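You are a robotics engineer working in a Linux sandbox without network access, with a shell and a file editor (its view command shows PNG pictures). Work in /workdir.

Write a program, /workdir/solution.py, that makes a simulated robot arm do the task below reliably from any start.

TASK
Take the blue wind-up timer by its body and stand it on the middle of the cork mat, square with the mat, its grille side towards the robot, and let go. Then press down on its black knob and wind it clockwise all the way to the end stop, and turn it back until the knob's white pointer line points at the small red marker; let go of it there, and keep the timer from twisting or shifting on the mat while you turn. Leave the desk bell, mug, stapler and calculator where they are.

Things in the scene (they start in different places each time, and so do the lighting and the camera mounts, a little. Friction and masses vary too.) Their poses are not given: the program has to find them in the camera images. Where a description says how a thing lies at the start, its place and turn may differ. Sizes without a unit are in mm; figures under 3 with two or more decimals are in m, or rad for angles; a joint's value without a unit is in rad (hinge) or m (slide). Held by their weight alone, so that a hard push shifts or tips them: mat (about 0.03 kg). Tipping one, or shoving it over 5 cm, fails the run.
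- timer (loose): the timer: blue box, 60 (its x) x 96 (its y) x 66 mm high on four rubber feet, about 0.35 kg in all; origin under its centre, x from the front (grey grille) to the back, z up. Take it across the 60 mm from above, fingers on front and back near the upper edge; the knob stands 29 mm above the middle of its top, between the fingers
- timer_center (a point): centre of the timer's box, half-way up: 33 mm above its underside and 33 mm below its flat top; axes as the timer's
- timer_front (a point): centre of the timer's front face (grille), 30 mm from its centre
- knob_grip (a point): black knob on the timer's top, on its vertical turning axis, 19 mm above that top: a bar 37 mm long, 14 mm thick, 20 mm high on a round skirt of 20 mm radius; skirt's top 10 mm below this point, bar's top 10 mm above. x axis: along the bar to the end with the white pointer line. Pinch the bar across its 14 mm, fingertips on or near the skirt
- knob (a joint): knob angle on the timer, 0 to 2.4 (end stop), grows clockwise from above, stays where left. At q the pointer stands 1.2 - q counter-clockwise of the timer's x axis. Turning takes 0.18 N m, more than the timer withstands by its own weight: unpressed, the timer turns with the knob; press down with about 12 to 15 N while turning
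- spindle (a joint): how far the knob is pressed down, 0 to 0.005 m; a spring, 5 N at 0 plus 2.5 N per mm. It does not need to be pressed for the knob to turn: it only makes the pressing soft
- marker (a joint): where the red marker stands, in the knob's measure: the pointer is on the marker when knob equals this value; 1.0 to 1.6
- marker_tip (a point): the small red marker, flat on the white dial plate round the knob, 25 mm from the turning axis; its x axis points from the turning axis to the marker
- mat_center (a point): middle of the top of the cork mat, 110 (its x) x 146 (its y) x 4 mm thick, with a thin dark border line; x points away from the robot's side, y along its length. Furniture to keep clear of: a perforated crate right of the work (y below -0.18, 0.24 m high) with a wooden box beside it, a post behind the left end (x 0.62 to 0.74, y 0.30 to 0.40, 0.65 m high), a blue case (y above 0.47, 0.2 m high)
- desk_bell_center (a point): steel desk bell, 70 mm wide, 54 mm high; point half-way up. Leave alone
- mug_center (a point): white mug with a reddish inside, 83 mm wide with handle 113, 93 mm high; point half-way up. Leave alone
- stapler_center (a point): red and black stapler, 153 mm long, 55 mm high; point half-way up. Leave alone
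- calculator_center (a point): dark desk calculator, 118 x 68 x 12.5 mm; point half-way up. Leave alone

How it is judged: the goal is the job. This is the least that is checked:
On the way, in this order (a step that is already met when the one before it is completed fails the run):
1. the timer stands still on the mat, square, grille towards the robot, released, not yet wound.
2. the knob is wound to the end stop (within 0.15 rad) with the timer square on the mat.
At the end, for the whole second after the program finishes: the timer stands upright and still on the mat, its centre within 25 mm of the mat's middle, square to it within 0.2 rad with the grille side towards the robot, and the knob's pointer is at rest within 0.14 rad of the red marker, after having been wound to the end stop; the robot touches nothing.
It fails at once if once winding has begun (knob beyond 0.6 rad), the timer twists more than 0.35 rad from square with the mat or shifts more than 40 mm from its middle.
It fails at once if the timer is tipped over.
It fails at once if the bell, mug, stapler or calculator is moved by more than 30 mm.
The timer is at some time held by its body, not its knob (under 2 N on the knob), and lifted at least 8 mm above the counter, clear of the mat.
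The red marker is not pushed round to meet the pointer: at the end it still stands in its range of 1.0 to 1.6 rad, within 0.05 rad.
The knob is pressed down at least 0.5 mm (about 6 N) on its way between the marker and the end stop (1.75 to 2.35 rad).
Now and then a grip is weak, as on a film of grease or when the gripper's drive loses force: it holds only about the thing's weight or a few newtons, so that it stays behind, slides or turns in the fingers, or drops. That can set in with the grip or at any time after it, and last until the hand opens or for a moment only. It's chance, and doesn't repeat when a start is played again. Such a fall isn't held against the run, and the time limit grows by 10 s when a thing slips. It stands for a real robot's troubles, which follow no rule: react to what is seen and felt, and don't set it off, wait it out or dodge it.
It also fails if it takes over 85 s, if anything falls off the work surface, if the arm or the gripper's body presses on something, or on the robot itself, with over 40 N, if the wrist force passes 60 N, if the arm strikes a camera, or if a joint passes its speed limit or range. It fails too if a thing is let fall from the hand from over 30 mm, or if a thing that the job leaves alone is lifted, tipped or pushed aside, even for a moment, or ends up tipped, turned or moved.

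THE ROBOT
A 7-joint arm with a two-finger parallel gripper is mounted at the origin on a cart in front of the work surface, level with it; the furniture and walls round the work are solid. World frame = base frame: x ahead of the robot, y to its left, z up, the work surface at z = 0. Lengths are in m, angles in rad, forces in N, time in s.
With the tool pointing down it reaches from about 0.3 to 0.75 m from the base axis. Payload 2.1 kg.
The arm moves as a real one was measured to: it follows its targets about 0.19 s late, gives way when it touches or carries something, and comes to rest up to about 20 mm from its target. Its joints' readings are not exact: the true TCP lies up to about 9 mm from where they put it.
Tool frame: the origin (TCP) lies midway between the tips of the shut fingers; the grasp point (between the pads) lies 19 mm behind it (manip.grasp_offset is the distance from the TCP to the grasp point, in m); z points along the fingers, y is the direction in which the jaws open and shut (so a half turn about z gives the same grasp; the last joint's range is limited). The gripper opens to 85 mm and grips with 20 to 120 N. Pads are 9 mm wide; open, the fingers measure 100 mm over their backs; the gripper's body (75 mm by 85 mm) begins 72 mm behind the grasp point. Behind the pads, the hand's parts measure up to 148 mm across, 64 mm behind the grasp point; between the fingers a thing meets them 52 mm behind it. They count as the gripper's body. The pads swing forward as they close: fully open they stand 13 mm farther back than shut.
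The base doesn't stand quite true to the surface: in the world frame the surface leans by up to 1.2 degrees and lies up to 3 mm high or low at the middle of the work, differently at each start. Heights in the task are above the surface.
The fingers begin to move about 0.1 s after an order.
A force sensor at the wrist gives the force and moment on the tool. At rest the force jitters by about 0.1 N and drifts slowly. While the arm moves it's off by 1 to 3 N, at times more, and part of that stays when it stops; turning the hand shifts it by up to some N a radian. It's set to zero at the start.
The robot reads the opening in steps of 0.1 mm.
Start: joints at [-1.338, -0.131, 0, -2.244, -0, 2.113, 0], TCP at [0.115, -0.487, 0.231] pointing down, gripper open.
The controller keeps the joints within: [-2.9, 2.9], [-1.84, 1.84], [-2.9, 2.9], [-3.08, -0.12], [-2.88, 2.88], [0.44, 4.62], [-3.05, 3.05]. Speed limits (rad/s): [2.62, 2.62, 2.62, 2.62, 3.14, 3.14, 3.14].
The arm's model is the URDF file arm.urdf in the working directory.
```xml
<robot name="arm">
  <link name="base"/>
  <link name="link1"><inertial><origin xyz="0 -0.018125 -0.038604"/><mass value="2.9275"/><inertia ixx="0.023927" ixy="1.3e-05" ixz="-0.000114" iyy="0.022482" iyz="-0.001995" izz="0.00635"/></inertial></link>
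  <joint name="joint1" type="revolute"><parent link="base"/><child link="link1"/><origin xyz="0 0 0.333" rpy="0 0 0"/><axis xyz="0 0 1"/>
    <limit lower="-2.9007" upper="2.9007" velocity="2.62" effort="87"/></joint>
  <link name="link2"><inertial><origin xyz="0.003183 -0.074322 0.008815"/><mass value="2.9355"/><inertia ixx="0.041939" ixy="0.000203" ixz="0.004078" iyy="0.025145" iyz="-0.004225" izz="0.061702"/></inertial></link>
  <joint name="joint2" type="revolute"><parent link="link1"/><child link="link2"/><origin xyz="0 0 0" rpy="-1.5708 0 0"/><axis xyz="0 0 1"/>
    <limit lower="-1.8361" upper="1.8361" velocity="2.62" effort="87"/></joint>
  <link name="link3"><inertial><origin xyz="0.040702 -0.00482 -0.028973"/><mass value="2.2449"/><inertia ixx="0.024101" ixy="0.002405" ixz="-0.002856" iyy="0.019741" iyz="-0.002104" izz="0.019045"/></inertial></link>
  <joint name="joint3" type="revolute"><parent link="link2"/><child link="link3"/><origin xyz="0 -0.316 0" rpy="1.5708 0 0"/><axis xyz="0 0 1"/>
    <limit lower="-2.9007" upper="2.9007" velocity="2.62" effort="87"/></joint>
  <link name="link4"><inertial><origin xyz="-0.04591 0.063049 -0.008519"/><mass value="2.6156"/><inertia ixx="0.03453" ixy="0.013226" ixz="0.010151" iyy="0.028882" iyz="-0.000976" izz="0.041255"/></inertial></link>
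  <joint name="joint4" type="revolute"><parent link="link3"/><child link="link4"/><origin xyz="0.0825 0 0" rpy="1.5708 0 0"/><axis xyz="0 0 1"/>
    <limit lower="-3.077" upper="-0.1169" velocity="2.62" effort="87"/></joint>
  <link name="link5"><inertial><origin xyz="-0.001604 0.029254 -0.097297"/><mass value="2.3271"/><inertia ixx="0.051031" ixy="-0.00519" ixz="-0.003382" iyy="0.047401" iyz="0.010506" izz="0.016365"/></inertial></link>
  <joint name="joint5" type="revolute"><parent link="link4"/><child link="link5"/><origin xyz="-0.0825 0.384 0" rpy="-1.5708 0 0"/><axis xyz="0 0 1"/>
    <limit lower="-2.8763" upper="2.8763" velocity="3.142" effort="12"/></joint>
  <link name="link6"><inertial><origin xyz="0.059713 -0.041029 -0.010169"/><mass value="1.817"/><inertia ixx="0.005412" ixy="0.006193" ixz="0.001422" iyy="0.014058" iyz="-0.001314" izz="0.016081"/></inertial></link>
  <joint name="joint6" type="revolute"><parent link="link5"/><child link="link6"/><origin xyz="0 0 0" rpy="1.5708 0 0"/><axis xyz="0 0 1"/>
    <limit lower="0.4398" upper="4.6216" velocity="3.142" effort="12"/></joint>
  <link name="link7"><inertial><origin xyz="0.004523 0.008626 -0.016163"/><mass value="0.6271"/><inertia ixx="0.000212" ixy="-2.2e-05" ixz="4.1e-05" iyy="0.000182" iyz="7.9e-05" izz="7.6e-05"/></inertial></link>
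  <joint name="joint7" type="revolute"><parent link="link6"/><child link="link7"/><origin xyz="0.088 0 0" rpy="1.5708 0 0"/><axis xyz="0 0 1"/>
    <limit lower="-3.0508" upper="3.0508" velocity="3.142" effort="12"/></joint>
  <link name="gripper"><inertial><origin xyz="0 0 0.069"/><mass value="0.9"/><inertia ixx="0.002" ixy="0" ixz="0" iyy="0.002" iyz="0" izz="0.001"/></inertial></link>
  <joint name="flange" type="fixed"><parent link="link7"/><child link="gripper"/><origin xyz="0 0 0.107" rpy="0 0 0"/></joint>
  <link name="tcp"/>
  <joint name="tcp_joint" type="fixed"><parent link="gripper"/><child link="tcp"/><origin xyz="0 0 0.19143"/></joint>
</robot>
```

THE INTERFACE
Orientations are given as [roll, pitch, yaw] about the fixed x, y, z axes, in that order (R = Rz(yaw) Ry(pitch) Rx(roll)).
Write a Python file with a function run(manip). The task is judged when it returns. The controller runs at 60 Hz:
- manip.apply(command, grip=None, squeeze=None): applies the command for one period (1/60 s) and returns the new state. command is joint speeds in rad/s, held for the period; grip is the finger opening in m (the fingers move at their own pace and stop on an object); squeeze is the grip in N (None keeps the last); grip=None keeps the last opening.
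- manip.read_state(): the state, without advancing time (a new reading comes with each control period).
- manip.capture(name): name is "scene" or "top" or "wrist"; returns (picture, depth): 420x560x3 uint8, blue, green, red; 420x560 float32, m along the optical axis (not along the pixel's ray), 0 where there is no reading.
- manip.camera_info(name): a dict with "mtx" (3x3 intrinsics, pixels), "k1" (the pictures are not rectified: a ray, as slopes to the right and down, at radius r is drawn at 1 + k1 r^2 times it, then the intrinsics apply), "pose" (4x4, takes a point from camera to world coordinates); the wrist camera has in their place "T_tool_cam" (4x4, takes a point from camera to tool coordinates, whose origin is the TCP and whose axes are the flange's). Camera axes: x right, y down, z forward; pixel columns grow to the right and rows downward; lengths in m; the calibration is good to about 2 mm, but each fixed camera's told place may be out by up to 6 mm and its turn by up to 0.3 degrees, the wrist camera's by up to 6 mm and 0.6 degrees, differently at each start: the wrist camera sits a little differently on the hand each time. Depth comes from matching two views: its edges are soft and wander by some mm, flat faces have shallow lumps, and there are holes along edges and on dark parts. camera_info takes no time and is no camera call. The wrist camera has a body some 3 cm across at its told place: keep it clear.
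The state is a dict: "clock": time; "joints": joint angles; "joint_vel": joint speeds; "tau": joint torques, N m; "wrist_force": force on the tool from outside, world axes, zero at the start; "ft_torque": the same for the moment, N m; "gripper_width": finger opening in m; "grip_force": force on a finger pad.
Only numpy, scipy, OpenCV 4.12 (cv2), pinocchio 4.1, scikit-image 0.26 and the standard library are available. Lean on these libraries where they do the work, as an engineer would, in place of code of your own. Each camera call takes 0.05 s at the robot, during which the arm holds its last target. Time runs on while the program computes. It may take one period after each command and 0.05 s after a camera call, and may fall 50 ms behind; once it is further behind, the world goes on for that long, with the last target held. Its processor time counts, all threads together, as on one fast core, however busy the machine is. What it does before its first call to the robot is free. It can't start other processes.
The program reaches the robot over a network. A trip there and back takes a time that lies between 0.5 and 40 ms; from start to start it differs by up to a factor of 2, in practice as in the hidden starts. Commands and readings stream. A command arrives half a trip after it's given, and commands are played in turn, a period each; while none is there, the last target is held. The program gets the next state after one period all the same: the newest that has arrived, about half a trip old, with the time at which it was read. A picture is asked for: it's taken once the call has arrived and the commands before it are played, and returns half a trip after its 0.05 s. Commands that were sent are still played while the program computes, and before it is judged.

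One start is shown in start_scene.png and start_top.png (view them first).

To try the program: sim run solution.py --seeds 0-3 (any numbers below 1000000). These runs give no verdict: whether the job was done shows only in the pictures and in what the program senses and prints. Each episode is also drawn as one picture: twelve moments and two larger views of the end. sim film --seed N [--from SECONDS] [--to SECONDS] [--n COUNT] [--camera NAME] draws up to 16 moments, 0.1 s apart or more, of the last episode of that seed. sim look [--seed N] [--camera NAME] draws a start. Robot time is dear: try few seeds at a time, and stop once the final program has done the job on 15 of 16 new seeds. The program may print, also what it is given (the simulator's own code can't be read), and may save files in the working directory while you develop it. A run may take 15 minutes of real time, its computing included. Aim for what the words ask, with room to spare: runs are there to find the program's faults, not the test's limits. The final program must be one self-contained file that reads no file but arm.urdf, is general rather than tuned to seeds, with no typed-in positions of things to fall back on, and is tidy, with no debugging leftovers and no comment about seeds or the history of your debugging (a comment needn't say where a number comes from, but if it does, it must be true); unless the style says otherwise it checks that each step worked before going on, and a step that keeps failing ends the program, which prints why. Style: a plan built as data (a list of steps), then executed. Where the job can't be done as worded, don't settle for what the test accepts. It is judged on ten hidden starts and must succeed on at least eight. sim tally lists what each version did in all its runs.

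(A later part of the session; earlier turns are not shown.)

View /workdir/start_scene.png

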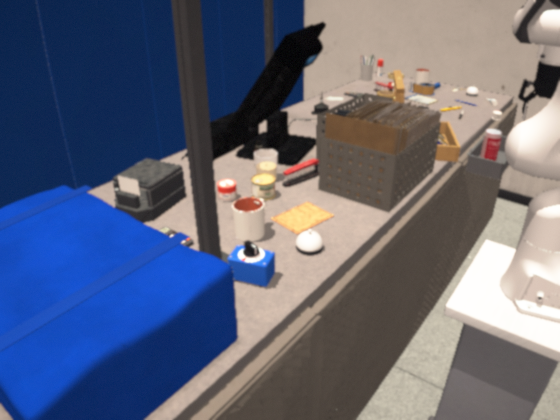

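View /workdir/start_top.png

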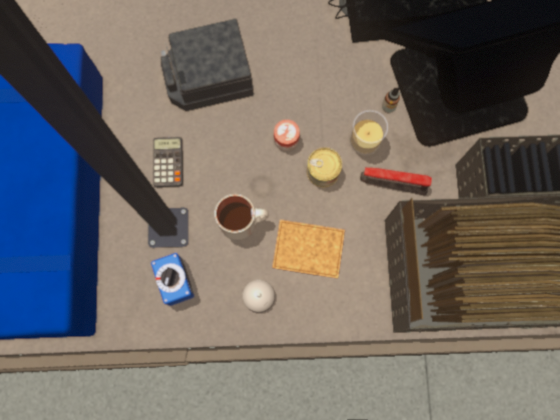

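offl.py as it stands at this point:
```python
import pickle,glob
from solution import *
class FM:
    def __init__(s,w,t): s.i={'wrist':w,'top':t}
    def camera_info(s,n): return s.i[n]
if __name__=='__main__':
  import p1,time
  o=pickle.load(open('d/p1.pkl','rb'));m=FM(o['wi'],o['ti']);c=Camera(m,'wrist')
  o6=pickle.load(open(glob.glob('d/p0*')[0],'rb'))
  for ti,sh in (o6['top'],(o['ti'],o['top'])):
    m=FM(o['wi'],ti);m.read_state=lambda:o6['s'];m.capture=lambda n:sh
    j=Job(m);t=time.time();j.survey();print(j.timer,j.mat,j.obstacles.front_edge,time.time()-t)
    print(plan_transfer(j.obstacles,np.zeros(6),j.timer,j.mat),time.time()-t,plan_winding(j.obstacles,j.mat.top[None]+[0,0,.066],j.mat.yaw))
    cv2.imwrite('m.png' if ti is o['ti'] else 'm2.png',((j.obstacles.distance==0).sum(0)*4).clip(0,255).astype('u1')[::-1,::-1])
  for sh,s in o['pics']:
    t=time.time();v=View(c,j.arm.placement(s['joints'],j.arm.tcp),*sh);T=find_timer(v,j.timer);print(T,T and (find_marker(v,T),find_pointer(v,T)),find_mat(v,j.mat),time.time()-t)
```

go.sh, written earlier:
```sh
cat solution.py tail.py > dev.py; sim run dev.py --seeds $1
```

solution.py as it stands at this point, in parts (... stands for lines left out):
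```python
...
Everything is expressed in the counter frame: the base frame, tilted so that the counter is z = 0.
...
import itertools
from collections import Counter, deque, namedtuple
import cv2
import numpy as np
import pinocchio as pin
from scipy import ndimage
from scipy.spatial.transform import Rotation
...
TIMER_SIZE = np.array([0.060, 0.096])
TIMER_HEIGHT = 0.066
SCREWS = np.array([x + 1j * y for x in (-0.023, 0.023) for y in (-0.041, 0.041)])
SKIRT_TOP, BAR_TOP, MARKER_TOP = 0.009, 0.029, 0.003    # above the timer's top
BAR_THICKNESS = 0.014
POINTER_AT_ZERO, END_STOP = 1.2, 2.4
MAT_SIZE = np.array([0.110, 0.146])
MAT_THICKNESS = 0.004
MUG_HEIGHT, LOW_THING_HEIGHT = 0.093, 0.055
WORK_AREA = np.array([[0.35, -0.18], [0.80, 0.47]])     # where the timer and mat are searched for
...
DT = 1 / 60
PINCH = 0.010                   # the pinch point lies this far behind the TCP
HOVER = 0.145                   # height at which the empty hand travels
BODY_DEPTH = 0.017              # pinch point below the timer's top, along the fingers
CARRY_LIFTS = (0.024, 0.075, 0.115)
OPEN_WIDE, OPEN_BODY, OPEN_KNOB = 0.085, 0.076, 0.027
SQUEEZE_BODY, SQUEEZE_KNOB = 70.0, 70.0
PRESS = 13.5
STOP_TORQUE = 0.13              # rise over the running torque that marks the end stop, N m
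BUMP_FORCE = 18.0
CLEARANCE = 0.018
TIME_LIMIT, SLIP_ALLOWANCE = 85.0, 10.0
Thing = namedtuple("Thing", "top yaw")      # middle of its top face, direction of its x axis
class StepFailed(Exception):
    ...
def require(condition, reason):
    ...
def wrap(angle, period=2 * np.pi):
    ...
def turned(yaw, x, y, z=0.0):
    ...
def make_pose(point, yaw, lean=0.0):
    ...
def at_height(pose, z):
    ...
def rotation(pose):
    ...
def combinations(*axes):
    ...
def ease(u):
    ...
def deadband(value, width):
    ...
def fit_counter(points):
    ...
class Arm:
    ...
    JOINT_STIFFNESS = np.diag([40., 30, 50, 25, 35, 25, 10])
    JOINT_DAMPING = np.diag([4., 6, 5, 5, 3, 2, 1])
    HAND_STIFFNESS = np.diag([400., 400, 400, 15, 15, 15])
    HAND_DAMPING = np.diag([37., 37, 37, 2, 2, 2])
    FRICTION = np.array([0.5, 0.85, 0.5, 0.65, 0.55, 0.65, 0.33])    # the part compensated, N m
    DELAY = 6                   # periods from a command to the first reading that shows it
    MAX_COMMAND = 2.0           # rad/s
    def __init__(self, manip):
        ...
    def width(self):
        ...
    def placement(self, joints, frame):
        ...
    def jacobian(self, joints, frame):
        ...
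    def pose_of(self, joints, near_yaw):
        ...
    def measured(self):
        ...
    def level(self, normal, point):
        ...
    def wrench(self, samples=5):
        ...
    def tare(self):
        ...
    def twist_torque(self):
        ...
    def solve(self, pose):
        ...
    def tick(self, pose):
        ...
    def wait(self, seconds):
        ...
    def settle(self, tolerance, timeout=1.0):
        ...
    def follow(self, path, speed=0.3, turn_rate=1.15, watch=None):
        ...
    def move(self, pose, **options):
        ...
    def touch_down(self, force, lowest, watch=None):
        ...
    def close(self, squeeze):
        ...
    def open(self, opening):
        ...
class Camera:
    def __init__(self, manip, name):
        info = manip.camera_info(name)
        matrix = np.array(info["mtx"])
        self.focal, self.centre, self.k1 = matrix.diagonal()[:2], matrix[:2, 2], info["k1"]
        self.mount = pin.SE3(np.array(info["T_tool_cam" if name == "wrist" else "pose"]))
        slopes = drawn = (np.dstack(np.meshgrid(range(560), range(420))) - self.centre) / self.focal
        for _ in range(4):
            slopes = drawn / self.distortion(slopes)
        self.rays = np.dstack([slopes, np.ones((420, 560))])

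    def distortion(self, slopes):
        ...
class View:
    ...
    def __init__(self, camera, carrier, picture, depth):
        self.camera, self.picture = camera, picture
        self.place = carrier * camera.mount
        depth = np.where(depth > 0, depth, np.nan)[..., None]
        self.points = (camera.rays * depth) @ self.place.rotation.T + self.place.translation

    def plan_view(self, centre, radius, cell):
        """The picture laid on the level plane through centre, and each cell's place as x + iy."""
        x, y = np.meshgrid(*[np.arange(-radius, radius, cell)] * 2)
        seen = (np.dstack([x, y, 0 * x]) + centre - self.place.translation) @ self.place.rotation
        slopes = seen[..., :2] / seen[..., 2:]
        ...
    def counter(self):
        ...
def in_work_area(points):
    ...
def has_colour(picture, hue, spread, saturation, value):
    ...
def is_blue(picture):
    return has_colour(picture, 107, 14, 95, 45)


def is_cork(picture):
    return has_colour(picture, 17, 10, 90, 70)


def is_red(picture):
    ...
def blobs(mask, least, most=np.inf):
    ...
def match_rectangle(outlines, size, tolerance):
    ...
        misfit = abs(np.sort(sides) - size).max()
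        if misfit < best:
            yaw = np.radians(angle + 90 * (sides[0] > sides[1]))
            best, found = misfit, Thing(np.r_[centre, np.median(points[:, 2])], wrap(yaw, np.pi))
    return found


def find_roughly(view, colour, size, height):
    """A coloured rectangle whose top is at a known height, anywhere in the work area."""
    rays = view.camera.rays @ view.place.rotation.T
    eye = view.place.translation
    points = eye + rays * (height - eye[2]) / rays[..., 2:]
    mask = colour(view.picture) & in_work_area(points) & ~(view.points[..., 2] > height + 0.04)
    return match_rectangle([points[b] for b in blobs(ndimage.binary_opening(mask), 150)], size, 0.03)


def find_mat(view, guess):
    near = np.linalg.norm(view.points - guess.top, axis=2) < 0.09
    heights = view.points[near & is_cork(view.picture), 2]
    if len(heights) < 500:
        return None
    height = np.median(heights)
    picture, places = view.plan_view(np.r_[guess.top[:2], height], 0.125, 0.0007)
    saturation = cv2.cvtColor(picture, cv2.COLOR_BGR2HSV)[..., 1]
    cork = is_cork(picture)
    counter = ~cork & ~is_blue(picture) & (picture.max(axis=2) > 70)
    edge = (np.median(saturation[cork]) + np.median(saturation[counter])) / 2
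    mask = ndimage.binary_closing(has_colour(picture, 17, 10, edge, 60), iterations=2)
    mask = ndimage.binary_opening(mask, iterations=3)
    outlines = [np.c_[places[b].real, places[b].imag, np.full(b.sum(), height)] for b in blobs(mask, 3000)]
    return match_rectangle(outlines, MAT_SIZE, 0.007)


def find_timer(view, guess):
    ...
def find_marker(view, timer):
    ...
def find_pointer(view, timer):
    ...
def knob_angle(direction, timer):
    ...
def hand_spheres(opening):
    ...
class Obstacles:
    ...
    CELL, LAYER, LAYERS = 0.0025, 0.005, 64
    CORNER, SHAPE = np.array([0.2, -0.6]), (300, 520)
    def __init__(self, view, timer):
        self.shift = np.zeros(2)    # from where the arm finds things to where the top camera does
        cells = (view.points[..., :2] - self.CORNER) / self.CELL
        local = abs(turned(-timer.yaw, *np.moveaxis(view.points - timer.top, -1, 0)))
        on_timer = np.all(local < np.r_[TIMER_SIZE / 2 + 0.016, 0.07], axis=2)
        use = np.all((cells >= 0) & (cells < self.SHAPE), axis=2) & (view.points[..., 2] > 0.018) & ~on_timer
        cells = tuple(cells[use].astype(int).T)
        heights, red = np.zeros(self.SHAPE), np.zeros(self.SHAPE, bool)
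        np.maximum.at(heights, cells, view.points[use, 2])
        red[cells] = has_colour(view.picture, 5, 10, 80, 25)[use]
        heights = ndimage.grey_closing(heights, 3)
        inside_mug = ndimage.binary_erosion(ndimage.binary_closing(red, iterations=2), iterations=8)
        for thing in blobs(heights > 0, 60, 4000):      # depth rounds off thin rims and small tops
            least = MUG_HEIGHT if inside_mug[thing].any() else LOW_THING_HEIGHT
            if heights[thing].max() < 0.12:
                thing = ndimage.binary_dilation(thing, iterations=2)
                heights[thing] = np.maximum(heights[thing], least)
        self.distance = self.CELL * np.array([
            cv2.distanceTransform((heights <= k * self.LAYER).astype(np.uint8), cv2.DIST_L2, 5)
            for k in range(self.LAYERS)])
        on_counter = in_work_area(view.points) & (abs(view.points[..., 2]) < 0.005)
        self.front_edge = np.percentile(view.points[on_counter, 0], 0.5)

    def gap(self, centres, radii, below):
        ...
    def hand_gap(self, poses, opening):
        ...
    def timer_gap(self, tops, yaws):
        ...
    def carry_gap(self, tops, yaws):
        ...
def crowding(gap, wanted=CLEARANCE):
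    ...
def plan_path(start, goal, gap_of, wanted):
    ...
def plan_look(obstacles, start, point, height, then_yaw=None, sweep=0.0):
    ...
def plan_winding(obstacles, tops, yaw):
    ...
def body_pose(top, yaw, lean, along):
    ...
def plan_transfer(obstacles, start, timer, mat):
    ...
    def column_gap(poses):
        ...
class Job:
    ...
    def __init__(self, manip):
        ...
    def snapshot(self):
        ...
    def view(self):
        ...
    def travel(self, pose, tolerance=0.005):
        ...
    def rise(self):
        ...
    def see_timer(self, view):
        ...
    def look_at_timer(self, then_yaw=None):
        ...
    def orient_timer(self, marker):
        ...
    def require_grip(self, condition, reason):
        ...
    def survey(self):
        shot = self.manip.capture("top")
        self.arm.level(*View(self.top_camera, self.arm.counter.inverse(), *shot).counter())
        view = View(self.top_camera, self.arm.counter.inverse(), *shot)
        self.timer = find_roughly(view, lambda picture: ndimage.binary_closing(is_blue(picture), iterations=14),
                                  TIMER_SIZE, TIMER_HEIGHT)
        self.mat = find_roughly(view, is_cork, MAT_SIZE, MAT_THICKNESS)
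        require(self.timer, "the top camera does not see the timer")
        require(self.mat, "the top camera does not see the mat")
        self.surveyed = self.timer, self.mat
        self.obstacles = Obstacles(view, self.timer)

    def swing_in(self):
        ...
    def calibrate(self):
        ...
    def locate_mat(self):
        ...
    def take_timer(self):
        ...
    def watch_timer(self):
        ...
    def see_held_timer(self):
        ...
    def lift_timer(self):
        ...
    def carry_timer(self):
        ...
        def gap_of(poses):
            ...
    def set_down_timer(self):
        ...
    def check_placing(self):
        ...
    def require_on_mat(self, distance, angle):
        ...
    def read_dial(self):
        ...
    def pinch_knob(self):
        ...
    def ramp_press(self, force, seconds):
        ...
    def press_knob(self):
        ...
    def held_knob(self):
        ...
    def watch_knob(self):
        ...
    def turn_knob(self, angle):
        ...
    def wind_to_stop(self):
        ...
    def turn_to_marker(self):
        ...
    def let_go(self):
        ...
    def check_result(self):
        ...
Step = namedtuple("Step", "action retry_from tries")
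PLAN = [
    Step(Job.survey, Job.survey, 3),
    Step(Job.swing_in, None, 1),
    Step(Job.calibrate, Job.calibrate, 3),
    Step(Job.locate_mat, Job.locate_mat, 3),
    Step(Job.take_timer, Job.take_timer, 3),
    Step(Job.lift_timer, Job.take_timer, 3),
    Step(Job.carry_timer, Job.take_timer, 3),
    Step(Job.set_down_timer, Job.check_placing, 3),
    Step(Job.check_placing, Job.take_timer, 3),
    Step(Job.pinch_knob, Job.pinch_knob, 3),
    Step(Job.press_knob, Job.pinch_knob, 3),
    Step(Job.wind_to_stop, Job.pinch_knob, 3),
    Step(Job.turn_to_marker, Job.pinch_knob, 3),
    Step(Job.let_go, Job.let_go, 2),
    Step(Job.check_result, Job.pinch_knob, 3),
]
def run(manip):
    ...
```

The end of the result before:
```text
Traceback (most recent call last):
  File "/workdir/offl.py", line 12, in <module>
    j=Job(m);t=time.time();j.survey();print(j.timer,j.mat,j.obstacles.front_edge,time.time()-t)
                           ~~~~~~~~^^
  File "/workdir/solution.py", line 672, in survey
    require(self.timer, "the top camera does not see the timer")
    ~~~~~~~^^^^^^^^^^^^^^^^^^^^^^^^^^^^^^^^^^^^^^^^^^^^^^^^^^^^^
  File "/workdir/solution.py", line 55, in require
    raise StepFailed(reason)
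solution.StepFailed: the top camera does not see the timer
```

```bash
cd /workdir; python3 - <<'E'
s=open('solution.py').read()
s=s.replace('''    return match_rectangle([points[b] for b in blobs(ndimage.binary_opening(mask), 150)], size, 0.03)
''','''    parts = [points[b] for b in blobs(ndimage.binary_opening(mask), 60)]
    pairs = [np.vstack(pair) for pair in itertools.combinations(parts, 2)]      # the dial cuts the blue in two
    return match_rectangle([p for p in parts + pairs if len(p) > 300], size, 0.03)
''')
s=s.replace('''lambda picture: ndimage.binary_closing(is_blue(picture), iterations=14),
                                  TIMER''','is_blue, TIMER')
open('solution.py','w').write(s)
E
python3 offl.py; python3 -c "
from solution import *
im=[]
for i in range(10,50):
    p=cv2.imread(f'd/top_{i}.png')[130:360,90:430].copy();b,c=is_blue(p),is_cork(p);p[b]=(255,255,0);p[c]=(0,255,0);im.append(p)
cv2.imwrite('m3.png',cv2.resize(np.vstack([np.hstack(im[i:i+8]) for i in range(0,40,8)]),None,fx=.65,fy=.65))
cv2.imwrite('m.png',np.hstack([cv2.imread('m.png'),cv2.imread('m2.png')]))"
```

View /workdir/m3.png

View /workdir/m.png

```text
Thing(top=array([0.5179528 , 0.08485508, 0.066     ]), yaw=np.float64(-0.26253069183448474)) Thing(top=array([0.65408456, 0.27025816, 0.004     ]), yaw=np.float64(-0.11617294570365466)) 0.415546373199622 0.2730827331542969
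(array([ 0.5179528 ,  0.08485508,  0.04966206,  1.30826563, -0.28      ,
        0.        ]), Thing(top=array([0.63708456, 0.27025816, 0.07      ]), yaw=np.float64(-0.11617294570365466)), np.float64(1.454623381091242)) 0.30596923828125 (array([-0.]), array([56.25]), array([-0.027]))
Thing(top=array([0.55797291, 0.01176134, 0.066     ]), yaw=np.float64(-1.5378936643649697)) Thing(top=array([0.50459027, 0.18469477, 0.004     ]), yaw=np.float64(0.2063134251727572)) 0.4091903823304998 0.199615478515625
(array([0.55797291, 0.01176134, 0.049     , 0.03290266, 0.        ,
       0.        ]), Thing(top=array([0.50459027, 0.18469477, 0.07      ]), yaw=np.float64(0.2063134251727572)), np.float64(1.7771097519676538)) 0.2218942642211914 (array([-0.]), array([0.]), array([0.09895349]))
Thing(top=array([ 0.57005959, -0.0006948 ,  0.07094626]), yaw=np.float64(-1.5552857190319198)) (np.float64(1.4473351900693743), np.float64(2.5428515525380933)) Thing(top=array([0.517636  , 0.17522618, 0.00661466]), yaw=np.float64(0.18668945662731762)) 0.0838770866394043
Thing(top=array([ 0.57017987, -0.00066221,  0.07083959]), yaw=np.float64(-1.553697202848908)) (np.float64(1.4530108945157552), np.float64(2.5513369585461567)) Thing(top=array([0.51754332, 0.17521426, 0.00661205]), yaw=np.float64(0.18697959138332498)) 0.07021450996398926
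Thing(top=array([ 0.57018569, -0.00059009,  0.07089815]), yaw=np.float64(-1.5534792925857293)) (np.float64(1.4536062925559552), np.float64(2.5537504983923425)) Thing(top=array([0.51756155, 0.1752177 , 0.00659146]), yaw=np.float64(0.18697927513294554)) 0.06819510459899902
Thing(top=array([ 0.57009051, -0.00064278,  0.07100969]), yaw=np.float64(-1.5558856702306132)) (np.float64(1.4511149667658125), np.float64(2.549050387023386)) Thing(top=array([0.5175516 , 0.17522311, 0.00659267]), yaw=np.float64(0.18822175629476523)) 0.06548404693603516
Thing(top=array([5.69472217e-01, 4.62269033e-04, 6.90901517e-02]), yaw=np.float64(-1.5555034167890076)) (np.float64(1.4278072898524816), np.float64(2.552979896329358)) Thing(top=array([0.51721817, 0.1750125 , 0.00432746]), yaw=np.float64(0.18534850508419232)) 0.0688786506652832
Thing(top=array([0.57002493, 0.00063877, 0.06905822]), yaw=np.float64(-1.5541622116261031)) (np.float64(1.4455472579063124), np.float64(2.5524846457060866)) Thing(top=array([0.51727325, 0.17541604, 0.00461003]), yaw=np.float64(0.18776197817731988)) 0.07176899909973145
Thing(top=array([0.56981965, 0.0072063 , 0.06931195]), yaw=np.float64(-1.5549320168570757)) (np.float64(1.4352654350890361), np.float64(2.5561000392525535)) None 0.0662698745727539
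Thing(top=array([ 5.63281080e-01, -2.01815431e-04,  6.89171143e-02]), yaw=np.float64(-1.5562078842351634)) (np.float64(1.4129639977496393), np.float64(2.5577682962171244)) None 0.06119561195373535
```

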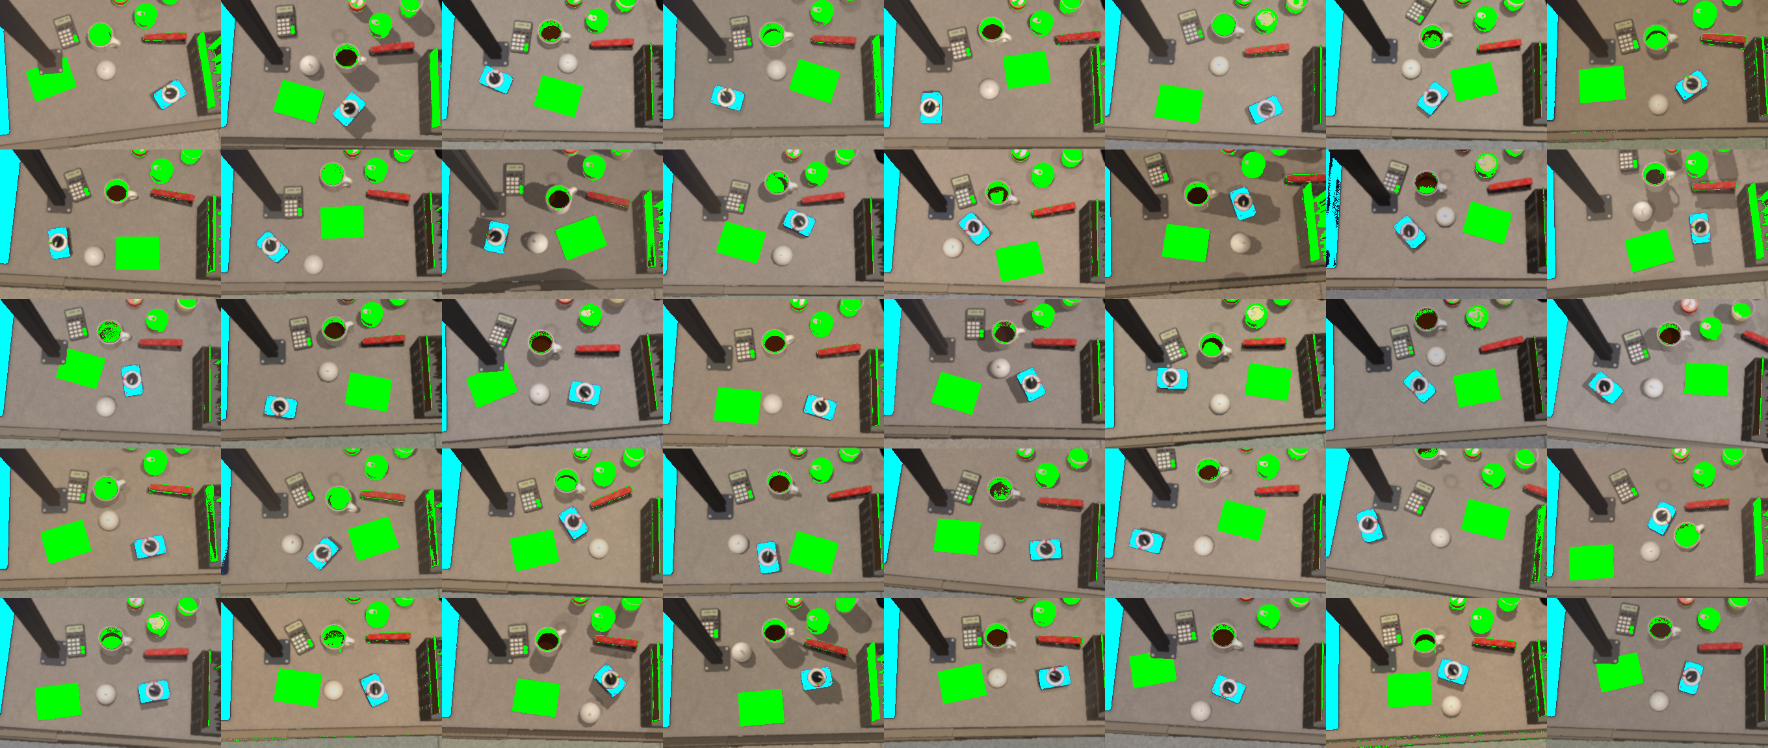

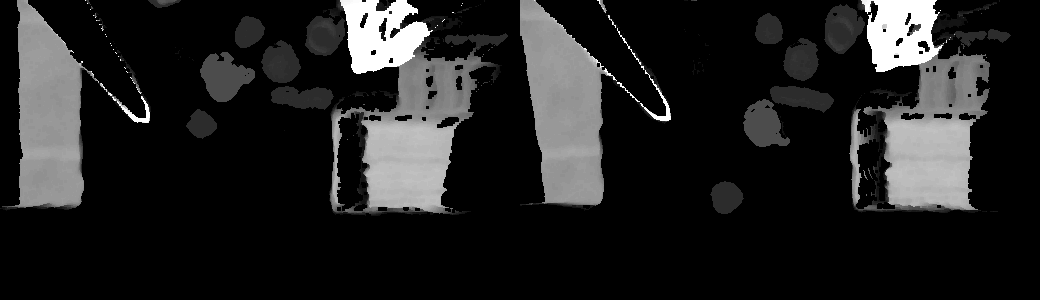

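```bash
cd /workdir; python3 - <<'E'
s=open('solution.py').read()
def R(a,b):
    global s
    assert s.count(a)==1,a
    s=s.replace(a,b)
R('''    pairs = [np.vstack(pair) for pair in itertools.combinations(parts, 2)]      # the dial cuts the blue in two
    return match_rectangle([p for p in parts + pairs if len(p) > 300], size, 0.03)''','''    if maybe_split:
        parts += [np.vstack(pair) for pair in itertools.combinations(parts, 2)]
    return match_rectangle([part for part in parts if len(part) > 300], size, 0.03)''')
R('colour, size, height):','colour, size, height, maybe_split=False):')
R('TIMER_SIZE, TIMER_HEIGHT)','TIMER_SIZE, TIMER_HEIGHT, maybe_split=True)   # by its dial')
R('''np.ones((420, 560))])
''','''np.ones((420, 560))])
        self.gains = None       # white balance, set from the counter in the first picture
''')
R('self.camera, self.picture = camera, picture','self.camera = camera')
R('''+ self.place.translation

''','''+ self.place.translation
        if camera.gains is None:
            grey = np.median(picture[in_work_area(self.points) & (abs(self.points[..., 2]) < 0.03)], axis=0)
            camera.gains = np.diag(135 / grey)
        self.picture = cv2.transform(picture, camera.gains)

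''')
R('17, 10, 90, 70','18, 12, 55, 70')
R('17, 10, edge, 60','18, 12, edge, 45')
R('107, 14, 95, 45','107, 14, 105, 45')
R('5, 10, 80, 25','5, 12, 50, 20')
open('solution.py','w').write(s)
E
python3 offl.py | cut -c1-330; sh go.sh 25
cat > show.py <<'E'
import pickle,sys,numpy as np,cv2
np.set_printoptions(precision=4,suppress=True,linewidth=220)
L=pickle.load(open(f'd/r_{sys.argv[1]}.pkl','rb'))
for s in L['steps']:print(*s)
if len(sys.argv)>2:
  a,b,k=map(float,sys.argv[2:5])
  for n,s,p,m,w,pr,t,tw,op in [l for l in L['log'] if a<l[1]['clock']<b][::int(k)]:
    print(n[:7],'%.2f'%s['clock'],'z%.1f yaw%.3f'%(m[2]*1e3,m[3]),((m-p)*1e3).round(1),w[:3].round(1),w[3:].round(2),'%.2f w%.1f g%.0f'%(tw,s['gripper_width']*1e3,s['grip_force']))
im=[cv2.putText(s[3].copy(),s[0],(5,25),0,.8,(0,255,0),2) for s in L['shots']][:20]
im+=[0*im[0]]*(-len(im)%4)
cv2.imwrite('m.png',cv2.resize(np.vstack([np.hstack(im[i:i+4]) for i in range(0,len(im),4)]),None,fx=.8,fy=.8,interpolation=cv2.INTER_AREA))
E
```

```text
Thing(top=array([0.51765269, 0.0849828 , 0.066     ]), yaw=np.float64(-0.2625555923906777)) Thing(top=array([0.65408427, 0.27025807, 0.004     ]), yaw=np.float64(-0.11617254622949069)) 0.4155458307346139 0.266063928604126
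(array([ 0.51765269,  0.0849828 ,  0.04966206,  1.30824073, -0.28      ,
        0.        ]), Thing(top=array([0.63708427, 0.27025807, 0.07      ]), yaw=np.float64(-0.11617254622949069)), np.float64(1.4546237805654059)) 0.29840660095214844 (array([-0.]), array([56.25]), array([-0.027]))
Thing(top=array([0.55751812, 0.01180312, 0.066     ]), yaw=np.float64(-1.5377617047329561)) Thing(top=array([0.50453162, 0.18454084, 0.004     ]), yaw=np.float64(0.20314105103749802)) 0.4091951853793458 0.18902015686035156
(array([0.55751812, 0.01180312, 0.049     , 0.03303462, 0.        ,
       0.        ]), Thing(top=array([0.50453162, 0.18454084, 0.07      ]), yaw=np.float64(0.20314105103749802)), np.float64(1.7739373778323946)) 0.21169304847717285 (array([-0.]), array([0.]), array([0.09744573]))
Thing(top=array([ 0.5701043 , -0.00069675,  0.07094109]), yaw=np.float64(-1.5559226127228865)) (np.float64(1.4496685580698565), np.float64(2.5461417080462514)) Thing(top=array([0.51761013, 0.17527142, 0.00660419]), yaw=np.float64(0.18755060641055166)) 0.08994722366333008
Thing(top=array([ 0.57017121, -0.00064576,  0.07083585]), yaw=np.float64(-1.5537717631012784)) (np.float64(1.450618535534684), np.float64(2.553651591523557)) Thing(top=array([0.51751238, 0.17526421, 0.00660196]), yaw=np.float64(0.1869784428951049)) 0.0702974796295166
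Thing(top=array([ 0.57017588, -0.00060951,  0.07089436]), yaw=np.float64(-1.5538626679482537)) (np.float64(1.4506398056419518), np.float64(2.553227691665857)) Thing(top=array([0.51759326, 0.17519626, 0.0065808 ]), yaw=np.float64(0.1861319571426232)) 0.07126879692077637
Thing(top=array([ 0.57010677, -0.00062959,  0.07100756]), yaw=np.float64(-1.5558108432758626)) (np.float64(1.450632592935208), np.float64(2.5477960529389585)) Thing(top=array([0.51756179, 0.17523231, 0.00658234]), yaw=np.float64(0.1882212569520607)) 0.06523251533508301
Thing(top=array([5.69465740e-01, 4.68170167e-04, 6.90826602e-02]), yaw=np.float64(-1.5558641869589849)) (np.float64(1.4256461290925952), np.float64(2.5509987018042892)) Thing(top=array([0.51710206, 0.17508252, 0.00431631]), yaw=np.float64(0.18697959138332498)) 0.07411742210388184
Thing(top=array([0.57004531, 0.00061963, 0.06905606]), yaw=np.float64(-1.5546668304958255)) (np.float64(1.4452666150072813), np.float64(2.551859084108892)) Thing(top=array([0.51717359, 0.17539081, 0.00460044]), yaw=np.float64(0.18961364079373833)) 0.07487869262695312
Thing(top=array([0.56983635, 0.00725122, 0.06930835]), yaw=np.float64(-1.5552532328150086)) (np.float64(1.4372425154023647), np.float64(2.555727585446192)) None 0.07153940200805664
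Thing(top=array([ 5.63294875e-01, -1.48608166e-04,  6.89138703e-02]), yaw=np.float64(-1.5556044333656303)) (np.float64(1.4122906612013562), np.float64(2.5574190329006967)) None 0.06883645057678223
seed 25: ran (45.16 s, 0.49 s of it while the program computed)
  peaks (forces smoothed over 0.04 s; joint_speed as a share of its limit): {'wrist_N': 10.51, 'joint_speed': 0.55}
  printed:
        plan_transfer take [0.5661 0.0028 0.0498 0.0137 0.     0.    ] off [ 0.     0.    -0.017] shift [0. 0.] mat [0.5147 0.1788 0.0062]
        plan_winding lean [-0.] gap [0.0959]
    pinch_knob failed at 30.0 s: the fingers did not close on the knob's bar
        plan_winding lean [-0.] gap [0.0959]
    pinch_knob failed at 36.4 s: the fingers did not close on the knob's bar
        plan_winding lean [-0.] gap [0.0959]
    pinch_knob failed at 42.7 s: the fingers did not close on the knob's bar
    Stopping: pinch_knob keeps failing
    key 902413 mingap (42, 'pinch_knob') shift [-0.0085  0.009 ] cam [-0.0049 -0.0016 -0.    ] F [0. 0. 0. 0.] [0. 0. 0. 0.]
seed 25 drawn, picture: /workdir/pics/film_3_25.png
1 run
```

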